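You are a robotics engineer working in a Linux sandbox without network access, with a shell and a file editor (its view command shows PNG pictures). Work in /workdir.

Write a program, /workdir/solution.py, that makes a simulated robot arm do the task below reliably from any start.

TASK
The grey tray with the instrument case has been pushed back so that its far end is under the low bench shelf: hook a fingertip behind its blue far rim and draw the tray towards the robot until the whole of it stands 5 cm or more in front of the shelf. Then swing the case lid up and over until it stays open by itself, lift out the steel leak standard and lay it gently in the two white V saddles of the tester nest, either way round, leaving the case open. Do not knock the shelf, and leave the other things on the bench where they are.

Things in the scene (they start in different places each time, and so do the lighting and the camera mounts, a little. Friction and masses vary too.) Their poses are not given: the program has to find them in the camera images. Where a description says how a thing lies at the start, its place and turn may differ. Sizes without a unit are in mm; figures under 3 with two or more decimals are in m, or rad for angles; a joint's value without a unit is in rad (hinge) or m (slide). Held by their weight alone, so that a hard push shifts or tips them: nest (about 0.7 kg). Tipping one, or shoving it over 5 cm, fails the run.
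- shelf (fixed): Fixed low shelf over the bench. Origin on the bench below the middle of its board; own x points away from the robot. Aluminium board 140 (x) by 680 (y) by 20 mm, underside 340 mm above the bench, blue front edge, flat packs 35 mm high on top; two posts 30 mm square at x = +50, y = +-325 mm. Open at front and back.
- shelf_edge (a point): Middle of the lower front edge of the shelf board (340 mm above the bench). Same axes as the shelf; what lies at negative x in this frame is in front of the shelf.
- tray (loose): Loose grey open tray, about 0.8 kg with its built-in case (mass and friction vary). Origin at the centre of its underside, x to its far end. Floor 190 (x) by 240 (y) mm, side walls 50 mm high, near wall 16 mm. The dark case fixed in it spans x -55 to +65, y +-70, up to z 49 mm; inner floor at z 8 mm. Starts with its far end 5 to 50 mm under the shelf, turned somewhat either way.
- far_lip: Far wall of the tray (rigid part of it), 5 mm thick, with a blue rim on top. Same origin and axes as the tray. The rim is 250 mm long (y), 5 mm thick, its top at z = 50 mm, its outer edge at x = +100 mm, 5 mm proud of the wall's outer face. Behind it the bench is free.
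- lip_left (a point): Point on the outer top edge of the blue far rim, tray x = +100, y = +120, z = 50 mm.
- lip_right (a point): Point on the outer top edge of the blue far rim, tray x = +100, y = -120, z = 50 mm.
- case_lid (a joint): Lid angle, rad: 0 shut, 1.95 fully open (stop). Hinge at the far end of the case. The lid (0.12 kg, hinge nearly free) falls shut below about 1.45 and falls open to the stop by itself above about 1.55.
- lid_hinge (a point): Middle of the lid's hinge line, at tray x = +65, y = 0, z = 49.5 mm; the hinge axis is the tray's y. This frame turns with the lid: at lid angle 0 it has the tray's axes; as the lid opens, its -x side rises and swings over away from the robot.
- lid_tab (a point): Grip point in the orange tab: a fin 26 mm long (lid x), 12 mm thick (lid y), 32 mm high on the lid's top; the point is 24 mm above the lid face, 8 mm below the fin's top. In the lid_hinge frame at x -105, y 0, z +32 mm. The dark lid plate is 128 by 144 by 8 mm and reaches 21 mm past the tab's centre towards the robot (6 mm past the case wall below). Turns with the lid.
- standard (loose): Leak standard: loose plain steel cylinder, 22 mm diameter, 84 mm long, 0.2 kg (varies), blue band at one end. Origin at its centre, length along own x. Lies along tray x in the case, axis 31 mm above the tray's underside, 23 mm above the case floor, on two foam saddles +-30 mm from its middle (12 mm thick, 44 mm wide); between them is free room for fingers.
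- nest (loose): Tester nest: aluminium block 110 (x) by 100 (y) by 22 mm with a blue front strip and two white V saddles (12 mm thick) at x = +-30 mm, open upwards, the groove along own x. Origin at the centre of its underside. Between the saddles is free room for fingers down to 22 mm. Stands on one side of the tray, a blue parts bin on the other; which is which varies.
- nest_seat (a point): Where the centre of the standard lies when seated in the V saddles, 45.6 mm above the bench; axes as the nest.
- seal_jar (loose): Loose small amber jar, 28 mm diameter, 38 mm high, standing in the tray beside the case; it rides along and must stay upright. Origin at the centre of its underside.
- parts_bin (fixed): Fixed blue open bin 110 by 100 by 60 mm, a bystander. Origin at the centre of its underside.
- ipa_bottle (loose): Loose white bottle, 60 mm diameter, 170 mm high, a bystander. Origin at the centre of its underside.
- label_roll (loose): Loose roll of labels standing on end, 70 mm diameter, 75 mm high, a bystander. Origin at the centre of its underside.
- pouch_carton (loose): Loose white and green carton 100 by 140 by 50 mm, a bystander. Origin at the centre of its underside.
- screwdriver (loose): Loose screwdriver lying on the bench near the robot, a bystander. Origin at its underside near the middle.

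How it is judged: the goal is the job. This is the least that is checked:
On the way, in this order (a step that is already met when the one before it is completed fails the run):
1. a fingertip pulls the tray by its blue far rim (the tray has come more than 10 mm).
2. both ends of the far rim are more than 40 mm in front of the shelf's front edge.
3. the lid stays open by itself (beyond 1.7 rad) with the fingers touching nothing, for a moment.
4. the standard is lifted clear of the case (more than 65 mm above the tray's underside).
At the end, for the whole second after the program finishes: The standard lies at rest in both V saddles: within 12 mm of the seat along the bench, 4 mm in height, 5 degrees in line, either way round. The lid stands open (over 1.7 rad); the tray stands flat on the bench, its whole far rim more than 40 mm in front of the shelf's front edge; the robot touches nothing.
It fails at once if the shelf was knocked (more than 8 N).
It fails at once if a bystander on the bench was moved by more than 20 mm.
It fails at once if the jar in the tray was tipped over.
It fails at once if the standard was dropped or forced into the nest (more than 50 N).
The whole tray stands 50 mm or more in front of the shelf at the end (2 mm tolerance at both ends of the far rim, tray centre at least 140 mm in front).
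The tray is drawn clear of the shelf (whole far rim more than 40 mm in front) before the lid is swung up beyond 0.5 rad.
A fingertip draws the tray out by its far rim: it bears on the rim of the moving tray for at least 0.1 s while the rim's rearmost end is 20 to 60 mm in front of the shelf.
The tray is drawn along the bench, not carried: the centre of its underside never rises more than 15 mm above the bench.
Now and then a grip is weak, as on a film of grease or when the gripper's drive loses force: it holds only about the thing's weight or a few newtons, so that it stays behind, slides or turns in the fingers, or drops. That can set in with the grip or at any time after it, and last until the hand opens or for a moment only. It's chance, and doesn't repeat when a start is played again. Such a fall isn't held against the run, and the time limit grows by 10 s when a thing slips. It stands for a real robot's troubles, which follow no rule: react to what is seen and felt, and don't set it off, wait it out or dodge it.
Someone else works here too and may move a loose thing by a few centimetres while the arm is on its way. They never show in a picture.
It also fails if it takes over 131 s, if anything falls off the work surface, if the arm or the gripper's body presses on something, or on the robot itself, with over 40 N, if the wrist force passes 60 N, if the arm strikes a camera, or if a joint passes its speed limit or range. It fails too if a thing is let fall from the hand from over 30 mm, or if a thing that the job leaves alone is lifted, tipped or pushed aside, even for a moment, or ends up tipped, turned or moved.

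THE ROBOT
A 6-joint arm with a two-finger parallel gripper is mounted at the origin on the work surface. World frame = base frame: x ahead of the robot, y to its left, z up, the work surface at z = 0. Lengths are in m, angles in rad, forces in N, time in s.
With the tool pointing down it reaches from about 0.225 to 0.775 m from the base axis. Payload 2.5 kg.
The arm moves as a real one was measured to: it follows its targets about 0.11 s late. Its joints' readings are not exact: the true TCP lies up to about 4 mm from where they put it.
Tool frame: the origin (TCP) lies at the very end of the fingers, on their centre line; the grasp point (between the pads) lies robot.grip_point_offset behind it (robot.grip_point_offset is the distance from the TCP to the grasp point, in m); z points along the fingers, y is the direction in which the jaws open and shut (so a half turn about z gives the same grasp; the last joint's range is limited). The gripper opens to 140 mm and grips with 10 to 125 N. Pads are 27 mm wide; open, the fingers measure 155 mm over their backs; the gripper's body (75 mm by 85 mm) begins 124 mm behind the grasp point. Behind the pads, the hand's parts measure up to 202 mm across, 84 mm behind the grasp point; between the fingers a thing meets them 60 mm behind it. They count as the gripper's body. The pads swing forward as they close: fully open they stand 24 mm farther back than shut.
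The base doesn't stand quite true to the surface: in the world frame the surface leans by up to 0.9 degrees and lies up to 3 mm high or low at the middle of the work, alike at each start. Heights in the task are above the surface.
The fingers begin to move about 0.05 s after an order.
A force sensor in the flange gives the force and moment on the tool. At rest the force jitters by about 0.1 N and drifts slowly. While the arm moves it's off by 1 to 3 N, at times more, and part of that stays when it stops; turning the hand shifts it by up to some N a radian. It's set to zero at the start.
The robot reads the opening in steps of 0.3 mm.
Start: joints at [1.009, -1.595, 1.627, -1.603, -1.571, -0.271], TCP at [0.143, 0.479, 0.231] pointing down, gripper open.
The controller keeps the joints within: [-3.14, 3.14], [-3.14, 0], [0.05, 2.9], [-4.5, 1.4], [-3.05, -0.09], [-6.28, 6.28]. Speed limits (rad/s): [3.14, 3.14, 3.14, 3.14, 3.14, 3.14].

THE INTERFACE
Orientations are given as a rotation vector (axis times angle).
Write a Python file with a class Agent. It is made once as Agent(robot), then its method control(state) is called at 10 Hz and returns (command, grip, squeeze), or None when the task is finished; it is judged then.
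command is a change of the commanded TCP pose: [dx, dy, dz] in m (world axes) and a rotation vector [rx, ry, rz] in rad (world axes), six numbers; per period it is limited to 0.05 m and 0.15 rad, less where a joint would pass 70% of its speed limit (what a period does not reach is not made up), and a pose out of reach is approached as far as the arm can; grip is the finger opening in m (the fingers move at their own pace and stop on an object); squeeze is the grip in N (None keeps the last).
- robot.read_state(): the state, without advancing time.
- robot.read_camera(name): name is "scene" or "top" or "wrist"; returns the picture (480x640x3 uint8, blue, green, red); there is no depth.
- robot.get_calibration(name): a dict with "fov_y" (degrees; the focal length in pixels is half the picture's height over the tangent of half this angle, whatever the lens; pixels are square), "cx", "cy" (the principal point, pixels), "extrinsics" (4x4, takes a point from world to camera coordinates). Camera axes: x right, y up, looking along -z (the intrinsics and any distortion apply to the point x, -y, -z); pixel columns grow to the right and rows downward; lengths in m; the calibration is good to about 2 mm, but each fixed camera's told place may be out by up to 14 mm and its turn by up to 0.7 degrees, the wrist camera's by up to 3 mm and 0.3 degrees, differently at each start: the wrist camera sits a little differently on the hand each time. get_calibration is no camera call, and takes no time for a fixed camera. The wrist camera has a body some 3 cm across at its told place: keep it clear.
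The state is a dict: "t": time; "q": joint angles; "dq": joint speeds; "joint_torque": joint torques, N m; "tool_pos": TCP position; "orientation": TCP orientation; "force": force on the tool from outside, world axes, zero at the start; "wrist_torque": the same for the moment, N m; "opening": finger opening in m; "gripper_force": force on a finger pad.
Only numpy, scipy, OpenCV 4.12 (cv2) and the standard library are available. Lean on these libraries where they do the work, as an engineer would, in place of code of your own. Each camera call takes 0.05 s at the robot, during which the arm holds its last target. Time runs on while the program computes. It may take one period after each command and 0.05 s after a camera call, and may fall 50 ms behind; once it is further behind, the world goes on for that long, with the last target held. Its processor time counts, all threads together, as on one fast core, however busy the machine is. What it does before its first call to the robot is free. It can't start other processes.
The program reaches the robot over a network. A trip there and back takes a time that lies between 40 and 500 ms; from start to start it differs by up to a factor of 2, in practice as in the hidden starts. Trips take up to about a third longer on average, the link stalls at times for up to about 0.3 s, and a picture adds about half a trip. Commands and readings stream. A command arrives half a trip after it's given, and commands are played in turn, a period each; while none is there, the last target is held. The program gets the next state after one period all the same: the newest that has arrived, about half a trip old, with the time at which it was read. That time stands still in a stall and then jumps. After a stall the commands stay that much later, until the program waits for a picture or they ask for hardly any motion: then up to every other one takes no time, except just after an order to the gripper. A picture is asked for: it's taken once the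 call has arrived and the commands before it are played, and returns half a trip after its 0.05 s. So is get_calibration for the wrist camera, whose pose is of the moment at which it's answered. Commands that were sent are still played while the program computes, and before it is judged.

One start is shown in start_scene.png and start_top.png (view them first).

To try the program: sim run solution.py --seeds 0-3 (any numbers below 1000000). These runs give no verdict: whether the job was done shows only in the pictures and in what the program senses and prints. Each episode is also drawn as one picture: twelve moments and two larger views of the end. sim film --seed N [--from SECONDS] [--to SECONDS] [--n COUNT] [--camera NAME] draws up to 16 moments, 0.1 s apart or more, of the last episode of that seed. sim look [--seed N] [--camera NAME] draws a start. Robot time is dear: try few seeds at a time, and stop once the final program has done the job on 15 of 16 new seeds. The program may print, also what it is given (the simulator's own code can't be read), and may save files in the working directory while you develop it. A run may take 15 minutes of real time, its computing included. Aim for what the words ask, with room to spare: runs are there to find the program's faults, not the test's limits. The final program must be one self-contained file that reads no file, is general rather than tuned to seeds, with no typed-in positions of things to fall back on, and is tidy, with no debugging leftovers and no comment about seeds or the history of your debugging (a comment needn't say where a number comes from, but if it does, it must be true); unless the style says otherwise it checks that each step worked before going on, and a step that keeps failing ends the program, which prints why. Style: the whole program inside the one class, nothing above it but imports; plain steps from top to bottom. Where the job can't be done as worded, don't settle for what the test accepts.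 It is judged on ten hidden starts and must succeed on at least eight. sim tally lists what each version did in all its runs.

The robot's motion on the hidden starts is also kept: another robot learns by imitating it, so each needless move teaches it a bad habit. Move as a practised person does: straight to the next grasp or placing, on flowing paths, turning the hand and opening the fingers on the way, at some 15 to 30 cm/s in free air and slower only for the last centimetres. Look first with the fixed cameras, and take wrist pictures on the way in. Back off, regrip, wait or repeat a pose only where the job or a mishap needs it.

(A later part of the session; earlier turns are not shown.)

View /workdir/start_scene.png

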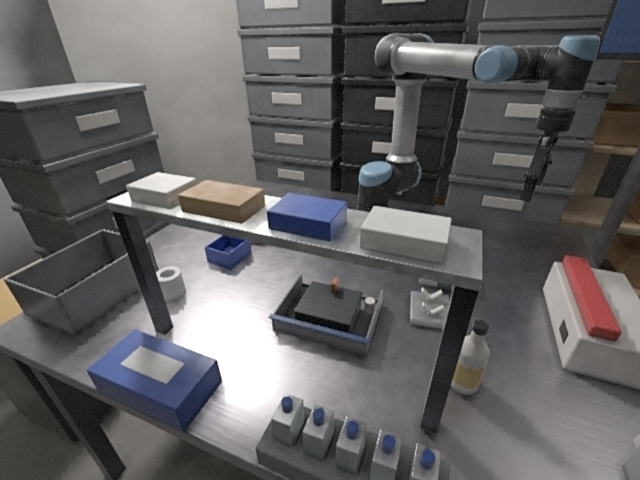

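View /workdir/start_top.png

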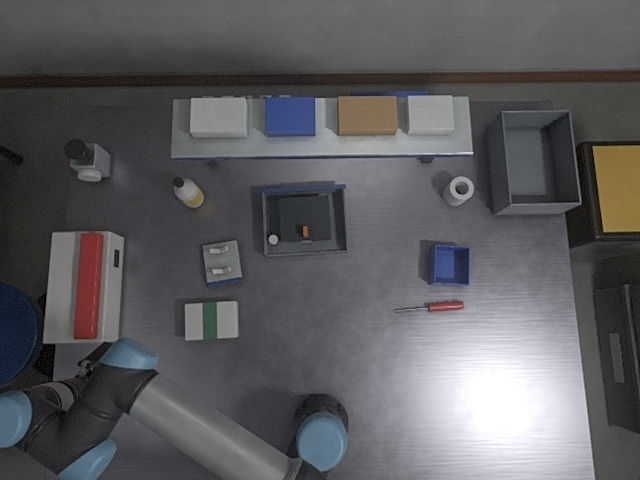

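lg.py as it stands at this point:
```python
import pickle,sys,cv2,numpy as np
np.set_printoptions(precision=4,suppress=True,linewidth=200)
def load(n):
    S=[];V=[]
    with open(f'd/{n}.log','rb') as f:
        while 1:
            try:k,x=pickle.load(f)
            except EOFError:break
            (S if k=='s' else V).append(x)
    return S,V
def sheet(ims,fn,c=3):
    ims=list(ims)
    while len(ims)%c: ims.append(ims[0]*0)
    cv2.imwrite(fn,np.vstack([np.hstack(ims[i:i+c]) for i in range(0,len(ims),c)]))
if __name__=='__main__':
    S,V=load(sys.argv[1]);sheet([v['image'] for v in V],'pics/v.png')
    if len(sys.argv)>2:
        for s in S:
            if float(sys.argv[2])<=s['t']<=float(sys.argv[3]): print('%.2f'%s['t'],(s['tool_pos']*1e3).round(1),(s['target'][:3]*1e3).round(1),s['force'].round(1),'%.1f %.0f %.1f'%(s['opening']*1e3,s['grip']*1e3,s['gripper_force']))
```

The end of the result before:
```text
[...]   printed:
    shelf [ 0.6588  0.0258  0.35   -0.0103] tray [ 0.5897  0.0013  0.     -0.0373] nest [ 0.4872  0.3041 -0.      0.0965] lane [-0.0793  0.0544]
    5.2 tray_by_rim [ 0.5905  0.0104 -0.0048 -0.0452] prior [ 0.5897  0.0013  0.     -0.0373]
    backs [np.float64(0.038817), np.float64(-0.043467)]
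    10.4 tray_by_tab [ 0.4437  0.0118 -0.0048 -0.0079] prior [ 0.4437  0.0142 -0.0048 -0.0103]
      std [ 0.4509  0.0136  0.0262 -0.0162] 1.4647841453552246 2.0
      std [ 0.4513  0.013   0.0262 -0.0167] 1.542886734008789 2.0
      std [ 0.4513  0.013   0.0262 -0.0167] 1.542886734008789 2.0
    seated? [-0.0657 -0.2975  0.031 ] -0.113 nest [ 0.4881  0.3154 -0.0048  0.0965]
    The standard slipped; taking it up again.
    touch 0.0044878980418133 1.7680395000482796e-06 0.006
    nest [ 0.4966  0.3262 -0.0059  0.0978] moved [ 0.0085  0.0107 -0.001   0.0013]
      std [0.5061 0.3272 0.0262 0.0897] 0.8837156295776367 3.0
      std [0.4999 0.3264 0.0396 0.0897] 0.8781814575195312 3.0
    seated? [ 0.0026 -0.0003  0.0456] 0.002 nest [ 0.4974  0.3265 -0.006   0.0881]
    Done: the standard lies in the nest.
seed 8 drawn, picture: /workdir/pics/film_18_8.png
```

```bash
cd /workdir; python3 lg.py r2 18.5 30; echo; python3 lg.py r8 17 32; python3 lg.py r3 10.5 15; python3 -c "
from lg import *
sheet([v['image'] for v in load('r3')[1][1:4]+load('r8')[1][2:]],'pics/v.png')"
```

View /workdir/pics/v.png

```text
18.58 [426.1 -40.6  15.2] [427.5 -20.6  84.4] [-1.1  2.4 -3.2] 21.0 0 17.4
18.70 [426.  -40.6  22.2] [428.6   0.   91.4] [-0.8  1.  -2.7] 21.0 0 17.4
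18.80 [426.1 -40.7  33.3] [430.1  24.6  96.3] [-0.2  2.3 -2.7] 21.0 0 17.4
18.88 [426.3 -40.5  45.1] [432.5  50.   99.8] [-0.6  1.5 -4.3] 21.0 0 17.4
18.97 [426.5 -39.2  57.6] [436.5  75.2 101.2] [-0.9  2.  -3.3] 21.0 0 17.4
18.97 [426.5 -39.2  57.6] [442.2 100.3 100.3] [-0.9  2.  -3.3] 21.0 0 17.4
19.18 [427.7 -20.5  82.7] [449.  125.2  98.1] [-1.4  0.9 -2.8] 21.0 0 17.4
19.28 [428.9   0.7  90.6] [456.1 150.   95.6] [-0.5  0.1 -2. ] 21.0 0 17.4
19.36 [430.   18.4  94.7] [463.2 174.9  93. ] [-1.2  1.3 -3.5] 21.0 0 17.4
19.46 [432.3  43.3  98.5] [470.3 199.8  90.4] [-0.7  1.7 -3.2] 21.0 0 17.4
19.58 [437.2  74.7 100.6] [477.4 224.7  87.8] [-2.   0.8 -2.7] 21.0 0 17.4
19.70 [443.7 103.8  99.7] [484.5 249.6  85.2] [-1.4  0.8 -2.4] 21.0 0 17.4
19.78 [449.3 124.6  98. ] [491.2 273.   82.8] [-1.3  0.6 -1.8] 21.0 0 17.4
19.90 [457.4 153.6  95.1] [496.5 291.4  80.9] [-2.4  2.4 -3. ] 21.0 0 17.4
20.00 [464.5 178.4  92.6] [499.5 302.1  79.8] [-1.4 -0.3 -2.5] 21.0 0 17.4
20.11 [472.2 205.4  89.8] [500.7 306.   79.4] [-0.7  1.5 -2.7] 21.0 0 17.4
20.13 [474.  211.6  89.1] [500.8 306.6  79.3] [-0.5  1.2 -2.8] 21.0 0 17.4
20.20 [478.7 228.2  87.4] [500.8 306.6  79.3] [-0.5  2.7 -2.7] 21.0 0 17.4
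20.38 [490.9 271.4  82.8] [500.8 306.6  79.3] [-0.3  1.9 -3. ] 21.0 0 17.4
20.51 [496.8 292.7  80.5] [501.5 306.2  78.2] [-1.7  2.  -3.4] 21.0 0 17.4
21.16 [500.7 306.6  79.1] [504.  304.6  73.8] [-0.8  1.4 -2.9] 21.0 0 17.4
21.23 [500.6 306.6  79.1] [508.5 301.6  65.6] [-1.   1.  -2.6] 21.0 0 17.4
21.28 [500.6 306.6  79. ] [513.1 298.6  55.8] [-1.   1.1 -2.8] 21.0 0 17.4
21.38 [500.7 306.6  79.1] [515.9 296.8  47.3] [-0.7  1.3 -2.9] 21.0 0 17.4
21.54 [501.2 306.3  78.3] [516.7 296.3  40.9] [-1.1  1.8 -2.1] 21.0 0 17.4
21.60 [502.1 305.8  76.9] [516.7 296.3  36.1] [-1.5  1.3 -1.8] 21.0 0 17.4
21.79 [508.9 301.4  64.4] [516.7 296.3  33.1] [-0.9  1.1 -2.5] 21.0 0 17.4
21.88 [512.3 299.   56.6] [516.7 296.3  31.7] [-0.1 -0.6 -1.5] 21.0 0 17.4
21.99 [515.1 297.1  48.1] [516.7 296.3  31.1] [ 0.3  0.6 -2.9] 21.0 0 17.4
22.06 [516.  296.5  43.5] [516.7 296.3  30.7] [ 0.7  0.8 -3.1] 21.0 0 17.4
22.08 [516.1 296.4  42. ] [516.7 296.3  30.3] [ 0.3  1.1 -2.7] 21.0 0 17.4
22.28 [516.4 296.2  33.6] [516.7 296.3  29.9] [-0.6  1.7 -1.8] 21.0 0 17.4
22.38 [516.4 296.2  31.9] [516.7 296.3  29.5] [-0.3  1.  -2.4] 21.0 0 17.4
22.44 [516.6 296.2  31.4] [516.7 296.3  29.5] [-2.4 -1.   3.4] 21.0 50 17.9
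22.51 [516.7 296.2  31.3] [516.7 296.3  29.5] [-3.3 -0.6  6.2] 21.0 50 18.1
22.67 [517.  296.3  31.2] [516.7 296.3  30.8] [-4.5 -0.8 11.7] 21.0 50 18.5
22.77 [517.2 296.4  31.1] [516.7 296.3  36.1] [-5.2 -1.6 16.1] 21.0 50 18.9
22.83 [517.3 296.5  31. ] [516.7 296.3  46.8] [-6.1 -1.1 17.9] 21.0 50 19.1
22.93 [516.9 296.4  30.1] [516.7 296.3  61.5] [-0.8  0.7  0. ] 32.9 50 0.0
23.05 [516.7 296.3  29.5] [516.8 296.3  76.2] [-1.1  1.4  0.7] 49.8 50 0.0
23.18 [516.7 296.3  29.9] [516.9 296.3  87.1] [-0.4  1.4  0.6] 49.8 50 0.0
23.23 [516.6 296.3  30.6] [517.  296.3  92.7] [-0.5  1.3 -0. ] 49.8 50 0.0
23.32 [516.5 296.2  34.7] [517.  296.3  94.2] [-0.9  1.6 -1.3] 49.8 50 0.0
23.48 [516.6 296.3  49.6] [517.  296.3  94.3] [-0.4  1.6 -0.4] 49.8 50 0.0
23.57 [516.8 296.3  63.8] [517.  296.3  94.3] [-0.2  1.4  0.1] 49.8 50 0.0
23.69 [517.  296.4  79.3] [517.  296.3  94.3] [-0.7  1.3  0.8] 49.8 50 0.0
23.73 [517.1 296.4  83.7] [517.  296.3  94.3] [0.1 1.4 1. ] 49.8 50 0.0

17.15 [448.7  11.7 100.2] [449.   12.   93.5] [6.6 2.8 0.3] 49.8 50 0.0
17.25 [448.7  11.7 100.2] [449.4  12.4  82.8] [ 6.7  2.6 -0.3] 49.8 50 0.0
17.35 [448.7  11.7 100.2] [450.   12.8  68.7] [6.7 2.7 0.1] 49.8 50 0.0
17.44 [448.7  11.7 100.2] [450.5  13.3  55. ] [6.7 2.7 0.1] 49.8 50 0.0
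17.54 [448.7  11.7  99.8] [450.8  13.5  43.9] [6.3 2.7 0.3] 49.8 50 0.0
17.60 [448.7  11.8  99.2] [450.9  13.6  34.8] [ 6.   2.6 -0. ] 49.8 50 0.0
17.71 [448.8  11.8  98.7] [450.9  13.6  27. ] [6.2 3.1 0.8] 49.8 50 0.0
17.85 [449.3  11.9  92.4] [450.9  13.6  20.5] [6.6 2.8 0.8] 49.8 50 0.0
17.94 [449.7  12.3  83.2] [450.9  13.6  16.3] [6.5 2.2 0.8] 49.8 50 0.0
18.04 [450.2  12.7  70. ] [450.9  13.6  14.5] [6.8 3.4 0.2] 49.8 50 0.0
18.07 [450.3  12.9  66.6] [450.9  13.6  14.2] [7.  3.3 0.1] 49.8 50 0.0
18.14 [450.5  13.2  56.7] [450.9  13.6  14.2] [ 5.8  2.4 -0.2] 49.8 0 0.0
18.36 [450.8  13.6  34.5] [450.9  13.6  14.2] [6.1 3.  0.1] 49.8 0 0.0
18.41 [450.9  13.6  30.4] [450.9  13.6  14.2] [ 7.1  2.5 -0.1] 49.8 0 0.0
18.51 [450.9  13.6  23.4] [450.9  13.6  14.2] [5.9 2.4 0.5] 49.8 0 0.0
18.62 [450.9  13.6  17.7] [450.9  13.6  14.2] [ 6.7  2.4 -0.2] 49.8 0 0.0
18.76 [450.8  13.6  14.8] [450.9  13.6  14.2] [ 6.5  2.5 -0.3] 49.8 0 0.0
18.86 [450.8  13.6  14.2] [450.9  13.6  14.2] [5.8 2.8 0.1] 38.0 0 0.0
18.95 [450.9  13.6  14.2] [450.9  13.6  15.5] [5.3 3.1 2.8] 21.0 0 17.8
19.05 [450.9  13.6  14.2] [450.9  13.6  20.8] [5.  2.8 2.3] 21.0 0 17.7
19.10 [450.9  13.6  14.2] [450.9  13.6  31.5] [5.2 3.  2.2] 21.0 0 17.7
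19.20 [451.   13.6  14.2] [450.9  13.6  46.2] [5.9 2.4 0.5] 21.0 0 15.3
19.36 [451.   13.6  14.2] [451.   14.8  61.6] [6.1 2.7 0.3] 21.4 0 9.6
19.42 [450.9  13.6  14.2] [451.4  20.5  75.1] [6.  2.6 0.2] 21.4 0 9.6
19.52 [450.9  13.6  14.2] [452.5  33.8  85.2] [ 6.7  3.  -0.7] 21.4 0 9.5
19.59 [450.8  13.6  14.8] [454.2  54.3  92.1] [ 6.3  3.  -1.5] 21.4 0 9.4
19.69 [450.7  13.6  17.9] [456.2  78.9  97. ] [ 5.4  3.5 -1. ] 21.4 0 8.8
19.82 [450.7  13.6  28.2] [458.5 104.4 100.4] [ 5.9  2.3 -1.5] 21.4 0 7.1
19.93 [451.1  13.7  43.9] [458.4 103.1 100.4] [ 6.1  3.1 -1.1] 0.7 50 0.0
20.03 [451.2  15.1  58.6] [458.   97.8 100. ] [5.3 2.8 0.7] 0.0 50 0.0
20.16 [451.9  22.8  75.2] [457.1  87.2  99.4] [5.3 1.9 0.4] 0.0 50 0.0
20.22 [452.5  29.9  81.4] [455.9  72.7  98.6] [ 6.4  1.9 -0.1] 0.0 50 0.0
20.32 [454.   47.8  89.5] [454.6  56.8  97.7] [5.7 0.7 1. ] 0.0 50 0.0
20.43 [456.1  72.6  95.5] [453.4  41.2  96.8] [5.3 2.7 0.3] 0.0 50 0.0
20.52 [458.1  95.5  99.3] [452.3  27.8  96. ] [ 5.6  5.8 -0.7] 4.1 50 0.0
20.52 [458.1  95.5  99.3] [451.5  18.7  95.5] [ 5.6  5.8 -0.7] 4.1 50 0.0
20.69 [458.2 100.3 100.2] [451.2  14.6  95.2] [ 6.6  4.4 -0.5] 45.4 50 0.0
20.84 [457.1  87.4  99.4] [451.1  13.7  95.2] [6.7 3.6 0.3] 49.8 50 0.0
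20.96 [456.2  75.2  98.7] [451.1  13.7  95.2] [ 6.5  2.3 -0.1] 49.8 50 0.0
21.05 [455.5  67.2  98.2] [451.1  13.7  95.2] [ 5.4  4.1 -0.7] 49.8 50 0.0
21.14 [454.5  54.2  97.5] [451.1  13.6  93.8] [ 6.8  2.4 -0.2] 49.8 50 0.0
21.88 [451.1  13.7  95.2] [451.2  13.6  88.5] [ 6.   2.7 -0.4] 49.8 50 0.0
22.03 [451.1  13.6  95.2] [451.2  13.4  77.9] [ 6.1  2.7 -0.2] 49.8 50 0.0
22.11 [451.1  13.7  95.2] [451.3  13.3  64.2] [ 6.1  2.7 -0.5] 49.8 50 0.0
22.25 [451.1  13.7  95.2] [451.3  13.1  51.2] [ 6.1  2.7 -0.4] 49.8 50 0.0
22.35 [451.2  13.6  94.6] [451.3  13.1  40.7] [ 6.4  2.7 -0.4] 49.8 50 0.0
22.43 [451.2  13.6  93.8] [451.3  13.   32.2] [6.2 2.9 0.2] 49.8 50 0.0
22.52 [451.3  13.5  89.8] [451.3  13.   24.7] [6.3 3.5 0.6] 49.8 50 0.0
22.62 [451.5  13.4  81.1] [451.3  13.   18.8] [6.4 3.1 1. ] 49.8 50 0.0
22.76 [451.1  13.3  66.7] [451.3  13.   15.5] [6.1 1.8 0.5] 49.8 50 0.0
22.86 [451.5  13.1  57.3] [451.3  13.   14.3] [ 6.7  2.4 -0.2] 49.8 50 0.0
22.94 [451.4  13.1  48. ] [451.3  13.   14.2] [6.7 2.8 0.2] 49.8 50 0.0
23.03 [451.3  13.1  38.9] [451.3  13.   14.2] [ 6.3  2.7 -0.9] 49.8 0 0.0
23.12 [451.3  13.   31.8] [451.3  13.   14.2] [6.4 3.  0.4] 49.8 0 0.0
23.23 [451.3  13.   23.5] [451.3  13.   14.2] [6.6 2.2 0.4] 49.8 0 0.0
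23.33 [451.2  13.1  18.3] [451.3  13.   14.2] [ 5.6  2.3 -0.9] 49.8 0 0.0
23.44 [451.3  13.1  15.4] [451.3  13.   14.2] [ 5.9  2.6 -0.2] 49.8 0 0.0
23.53 [451.3  13.1  14.4] [451.3  13.   14.2] [ 5.8  2.1 -0.4] 49.8 0 0.0
23.63 [451.3  13.   14.2] [451.3  13.   14.2] [ 5.9  1.8 -0.4] 33.9 0 0.0
23.75 [451.4  13.   14.2] [451.3  13.   15.5] [5.  2.3 2.1] 21.0 0 17.7
23.85 [451.4  13.   14.2] [451.3  13.   20.8] [4.8 2.7 1.6] 21.0 0 17.7
23.88 [451.4  13.   14.2] [451.3  13.   31.5] [5.2 2.5 2. ] 21.0 0 17.7
23.98 [451.4  13.   14.2] [451.3  13.   46.2] [5.1 2.2 1.9] 21.0 0 17.7
24.15 [451.4  13.   14.2] [451.4  14.2  61.6] [5.  2.5 1.9] 21.0 0 17.7
24.24 [451.4  13.   14.2] [451.9  19.9  75.1] [5.2 2.1 1.7] 21.0 0 17.7
24.34 [451.1  13.1  14.6] [452.9  33.2  85.2] [ 5.8  2.3 -2.9] 21.0 0 17.4
24.43 [451.   13.1  16.7] [454.4  53.8  92.1] [ 6.   2.8 -3.7] 21.0 0 17.4
24.52 [450.9  13.1  23. ] [456.3  78.4  97. ] [ 6.6  2.6 -3.1] 21.0 0 17.4
24.58 [451.   13.1  29. ] [458.5 103.9 100.4] [ 6.2  2.5 -4.3] 21.0 0 17.4
24.68 [451.1  13.2  42.3] [461.3 129.4 101.6] [ 6.7  2.  -4.7] 21.0 0 17.4
24.86 [451.7  17.5  67.8] [464.5 154.9 100.4] [ 5.9 -0.  -1.8] 21.0 0 17.4
24.86 [451.7  17.5  67.8] [468.2 180.4  97.6] [ 5.9 -0.  -1.8] 21.0 0 17.4
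24.96 [452.5  27.1  79.5] [472.  205.9  94.3] [ 6.9  1.7 -2.3] 21.0 0 17.4
25.07 [454.   45.6  88.7] [475.7 231.5  91. ] [ 7.6  1.8 -3.2] 21.0 0 17.4
25.17 [455.8  68.1  94.5] [479.5 257.   87.7] [ 6.6  2.1 -2.9] 21.0 0 17.4
25.33 [459.5 109.8 100.3] [483.  281.   84.6] [ 7.3  2.5 -3.3] 21.0 0 17.4
25.43 [462.4 135.3 100.9] [485.8 299.9  82.2] [ 7.4  2.4 -2.9] 21.0 0 17.4
25.56 [466.6 167.1  98.8] [487.4 310.8  80.8] [ 6.2  1.7 -3. ] 21.0 0 17.4
25.66 [470.2 192.6  95.8] [488.  314.8  80.2] [ 7.2  2.7 -3.4] 21.0 0 17.4
25.68 [471.1 199.   95. ] [488.1 315.4  80.2] [ 7.5  2.2 -1.6] 21.0 0 17.4
25.77 [474.3 220.3  92.3] [488.1 315.4  80.2] [ 7.   2.9 -3.9] 21.0 0 17.4
25.90 [479.2 254.   88. ] [488.1 315.4  80.2] [ 6.6  3.3 -2.2] 21.0 0 17.4
26.00 [482.6 277.6  84.9] [488.5 315.9  79. ] [ 6.6  3.6 -2.1] 21.0 0 17.4
26.84 [487.9 315.4  79.9] [489.9 317.8  74.3] [ 7.3  2.7 -2.7] 21.0 0 17.4
26.91 [487.9 315.4  79.9] [492.4 321.   65.8] [ 6.9  3.  -2.7] 21.0 0 17.4
27.01 [487.9 315.4  79.9] [494.9 324.   55.9] [ 7.1  2.7 -2.4] 21.0 0 17.4
27.06 [487.9 315.4  79.9] [496.2 325.8  47.5] [ 6.8  2.9 -2.6] 21.0 0 17.4
27.16 [487.9 315.4  79.9] [496.6 326.2  41.3] [ 7.3  3.  -2.4] 21.0 0 17.4
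27.32 [488.3 315.8  78.9] [496.6 326.2  36.9] [ 7.1  3.5 -2.1] 21.0 0 17.4
27.41 [489.2 317.   76.2] [496.6 326.2  34.2] [ 6.9  2.2 -1.6] 21.0 0 17.4
27.51 [491.2 319.4  69.7] [496.6 326.2  33.1] [ 6.7  3.6 -1.8] 21.0 0 17.4
27.52 [491.6 319.9  68.3] [496.6 326.2  32.6] [ 6.9  2.3 -2.1] 21.0 0 17.4
27.62 [493.9 322.9  59.1] [496.6 326.2  32.2] [ 6.8  3.2 -2.6] 21.0 0 17.4
27.84 [496.  325.9  42.8] [496.6 326.2  31.8] [ 6.6  3.6 -3.7] 21.0 0 17.4
27.92 [496.2 326.   41.1] [496.6 326.2  31.4] [ 6.1  2.5 -1.6] 21.0 0 17.4
28.01 [496.4 326.1  38.4] [496.6 326.2  31. ] [ 6.   3.6 -2.9] 21.0 0 17.4
28.02 [496.4 326.1  37.8] [496.6 326.2  30.6] [ 6.1  3.1 -2.6] 21.0 0 17.4
28.12 [496.3 326.1  34.8] [496.6 326.2  30.2] [ 6.   2.7 -2.9] 21.0 0 17.4
28.32 [496.3 326.1  32.6] [496.6 326.2  29.8] [ 5.7  2.1 -2. ] 21.0 0 17.4
28.45 [496.5 326.1  32.2] [496.6 326.2  29.8] [5.4 1.9 2.5] 21.0 50 17.8
28.51 [496.6 326.1  32.1] [496.6 326.2  29.8] [4.6 1.4 4.7] 21.0 50 18.0
28.61 [496.8 326.2  32. ] [496.6 326.2  31.2] [3.4 1.3 8.8] 21.0 50 18.3
28.71 [497.  326.3  31.9] [496.6 326.2  36.5] [ 2.9  1.6 12.3] 21.0 50 18.6
28.81 [497.1 326.4  31.8] [496.6 326.2  47.2] [ 2.1  0.9 16. ] 21.0 50 18.9
28.83 [497.2 326.4  31.8] [496.6 326.2  61.8] [ 2.   1.  17.4] 21.0 50 19.0
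28.93 [497.4 326.5  31.7] [496.6 326.2  76.6] [ 1.8  0.6 19.9] 21.0 50 19.2
29.16 [496.6 326.2  29.9] [496.7 326.2  87.6] [6.  2.5 0.4] 49.8 50 0.0
29.24 [496.5 326.2  30. ] [496.8 326.2  93.4] [ 5.8  2.3 -0.2] 49.8 50 0.0
29.33 [496.4 326.1  31.3] [496.8 326.2  95. ] [ 6.3  2.9 -1.3] 49.8 50 0.0
29.37 [496.4 326.1  32.5] [496.8 326.2  95.2] [ 6.2  2.5 -1.4] 49.8 50 0.0
29.47 [496.4 326.1  38.8] [496.8 326.2  95.2] [ 6.3  3.  -1.2] 49.8 50 0.0
29.57 [496.5 326.1  50. ] [496.8 326.2  95.2] [ 6.7  3.2 -1.2] 49.8 50 0.0
29.67 [496.6 326.2  64.1] [496.8 326.2  95.2] [ 6.   2.8 -0.8] 49.8 50 0.0
10.52 [359.   -9.9  78.8] [358.6 -10.   64.6] [-2.3 -0.4 -0.5] 49.8 0 0.0
10.61 [358.6  -9.9  72. ] [358.6 -10.   64.6] [-1.6 -0.9 -1.4] 49.8 0 0.0
10.67 [358.5  -9.9  69.1] [358.6 -10.   64.6] [-1.6 -1.1 -1.3] 49.8 0 0.0
10.85 [358.5 -10.   65. ] [358.6 -10.   64.6] [-1.4 -0.6 -0.7] 49.8 0 0.0
10.93 [358.5 -10.   64.7] [358.6 -10.   64.6] [-1.6 -0.7 -0.2] 49.2 0 0.0
10.98 [358.6 -10.   64.7] [358.6 -10.   64.6] [-1.6 -0.6 -0.2] 38.0 0 0.0
11.08 [358.6 -10.   64.6] [358.6 -10.   64.6] [-1.4 -0.5 -0.4] 13.2 0 0.0
11.26 [358.6  -9.9  64.7] [359.  -10.   65.7] [-2.6 -0.5  1.9] 11.5 0 13.5
11.36 [358.6  -9.9  64.7] [360.9 -10.   70. ] [-2.8 -0.4  1.7] 11.5 0 13.5
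11.47 [358.6  -9.9  64.7] [364.9 -10.   78.3] [-2.8 -0.1  1.8] 11.5 0 13.5
11.57 [358.6  -9.9  64.7] [371.2  -9.9  89.5] [-3.  -0.3  1.8] 11.5 0 13.5
11.67 [358.6  -9.9  64.7] [379.1  -9.9 100.8] [-2.3 -0.5  0.4] 11.5 0 13.4
11.76 [358.7  -9.8  65.2] [388.4  -9.9 111.2] [-2.1 -0.9 -2.6] 11.5 0 13.1
11.82 [359.1  -9.8  66.4] [398.7  -9.9 120.5] [-2.6 -1.5 -5. ] 11.5 0 13.0
11.92 [360.8  -9.8  70.6] [410.1  -9.8 128.4] [-3.7 -0.6 -3.8] 11.5 0 13.0
12.05 [366.7  -9.8  81.9] [422.3  -9.8 135.1] [-4.7 -1.3 -3.6] 11.5 0 12.9
12.15 [373.5  -9.9  92.9] [435.1  -9.8 140.2] [-4.5 -1.3 -2.7] 11.5 0 12.9
12.26 [382.6  -9.9 104.7] [448.5  -9.7 143.9] [-4.3 -1.7 -1.1] 11.5 0 13.0
12.35 [391.5 -10.  113.8] [462.2  -9.7 146. ] [-4.1 -1.6 -2.4] 11.5 0 13.0
12.42 [398.5 -10.  119.9] [476.1  -9.7 146.6] [-3.7 -1.8 -2.6] 11.5 0 12.9
12.52 [409.8 -10.  127.9] [489.9  -9.6 145.5] [-4.2 -2.3 -1.9] 11.5 0 12.9
12.66 [427.2  -9.9 136.9] [503.5  -9.6 142.8] [-4.5 -2.4 -1.8] 11.5 0 12.8
12.76 [440.2  -9.9 141.5] [516.7  -9.6 138.7] [-4.3 -2.2 -2. ] 11.5 0 12.8
12.87 [454.9  -9.9 144.7] [528.5  -9.5 133.7] [-4.5 -1.7 -1.6] 11.5 0 12.8
12.94 [465.2  -9.9 145.9] [536.7  -9.5 129.5] [-2.7 -1.6 -0.8] 11.5 0 12.8
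13.02 [475.6  -9.9 146.2] [540.8  -9.5 127.3] [-3.5 -1.6 -0. ] 11.5 0 12.9
13.14 [492.8  -9.8 144.7] [541.8  -9.5 126.7] [-4.1 -1.7 -0.7] 11.5 0 12.8
13.25 [507.4  -9.8 141.3] [541.8  -9.5 126.7] [-4.7 -2.6 -0.8] 11.5 50 12.8
13.35 [520.   -9.7 136.9] [541.8  -9.5 126.7] [-3.9 -2.2 -0.3] 11.5 50 12.7
13.44 [529.5  -9.6 132.6] [541.7  -9.5 128. ] [-4.3 -0.9 -1.7] 11.5 50 12.5
13.52 [535.1  -9.5 129.6] [541.3  -9.5 133.3] [-4.  -1.  -2.5] 11.5 50 12.5
13.62 [539.4  -9.4 127.3] [540.4  -9.5 144. ] [-4.  -1.2 -2.9] 11.5 50 12.5
13.74 [541.5  -9.5 126.7] [539.2  -9.5 158.6] [-2.  -0.9 -0.5] 27.5 50 0.0
13.86 [541.8  -9.5 126.7] [535.8  -9.5 173.3] [-2.1 -0.9 -0.7] 49.8 50 0.0
13.95 [541.7  -9.5 127.2] [526.1  -9.5 184.4] [-2.2 -0.3 -0.6] 49.8 50 0.0
14.04 [541.4  -9.5 129.7] [508.4  -9.6 190.3] [-2.5  0.  -1.1] 49.8 50 0.0
14.15 [540.8  -9.5 137.3] [485.5  -9.6 190.1] [-2.9 -0.5 -1.1] 49.8 50 0.0
14.20 [540.4  -9.5 142.6] [462.3  -9.7 183.8] [-1.4 -0.4 -2.8] 49.8 50 0.1
14.30 [539.2  -9.5 156.1] [442.8  -9.8 172.1] [-0.7  0.  -1.4] 49.8 50 0.1
14.37 [537.4  -9.6 165.7] [428.6  -9.8 157.2] [-0.4 -1.2 -0.5] 49.8 50 0.0
14.56 [518.2  -9.7 186.3] [420.   -9.8 141.5] [-0.7 -1.4 -0.7] 49.8 50 0.0
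14.66 [498.7  -9.8 189.8] [415.1  -9.8 126.4] [-1.1 -0.9 -0.2] 49.8 50 0.0
14.75 [478.1  -9.9 187.7] [411.9  -9.8 113.5] [-1.9  0.8 -0.1] 49.8 50 0.0
14.86 [454.9  -9.9 178.8] [409.8  -9.8 104.9] [-2.6 -1.8  0.2] 49.8 50 0.0
14.93 [441.7  -9.9 169.5] [408.8  -9.8 101. ] [-3.  -1.1  0.2] 49.8 50 0.0
14.93 [441.7  -9.9 169.5] [408.6  -9.8 100.1] [-3.  -1.1  0.2] 49.8 50 0.0
```

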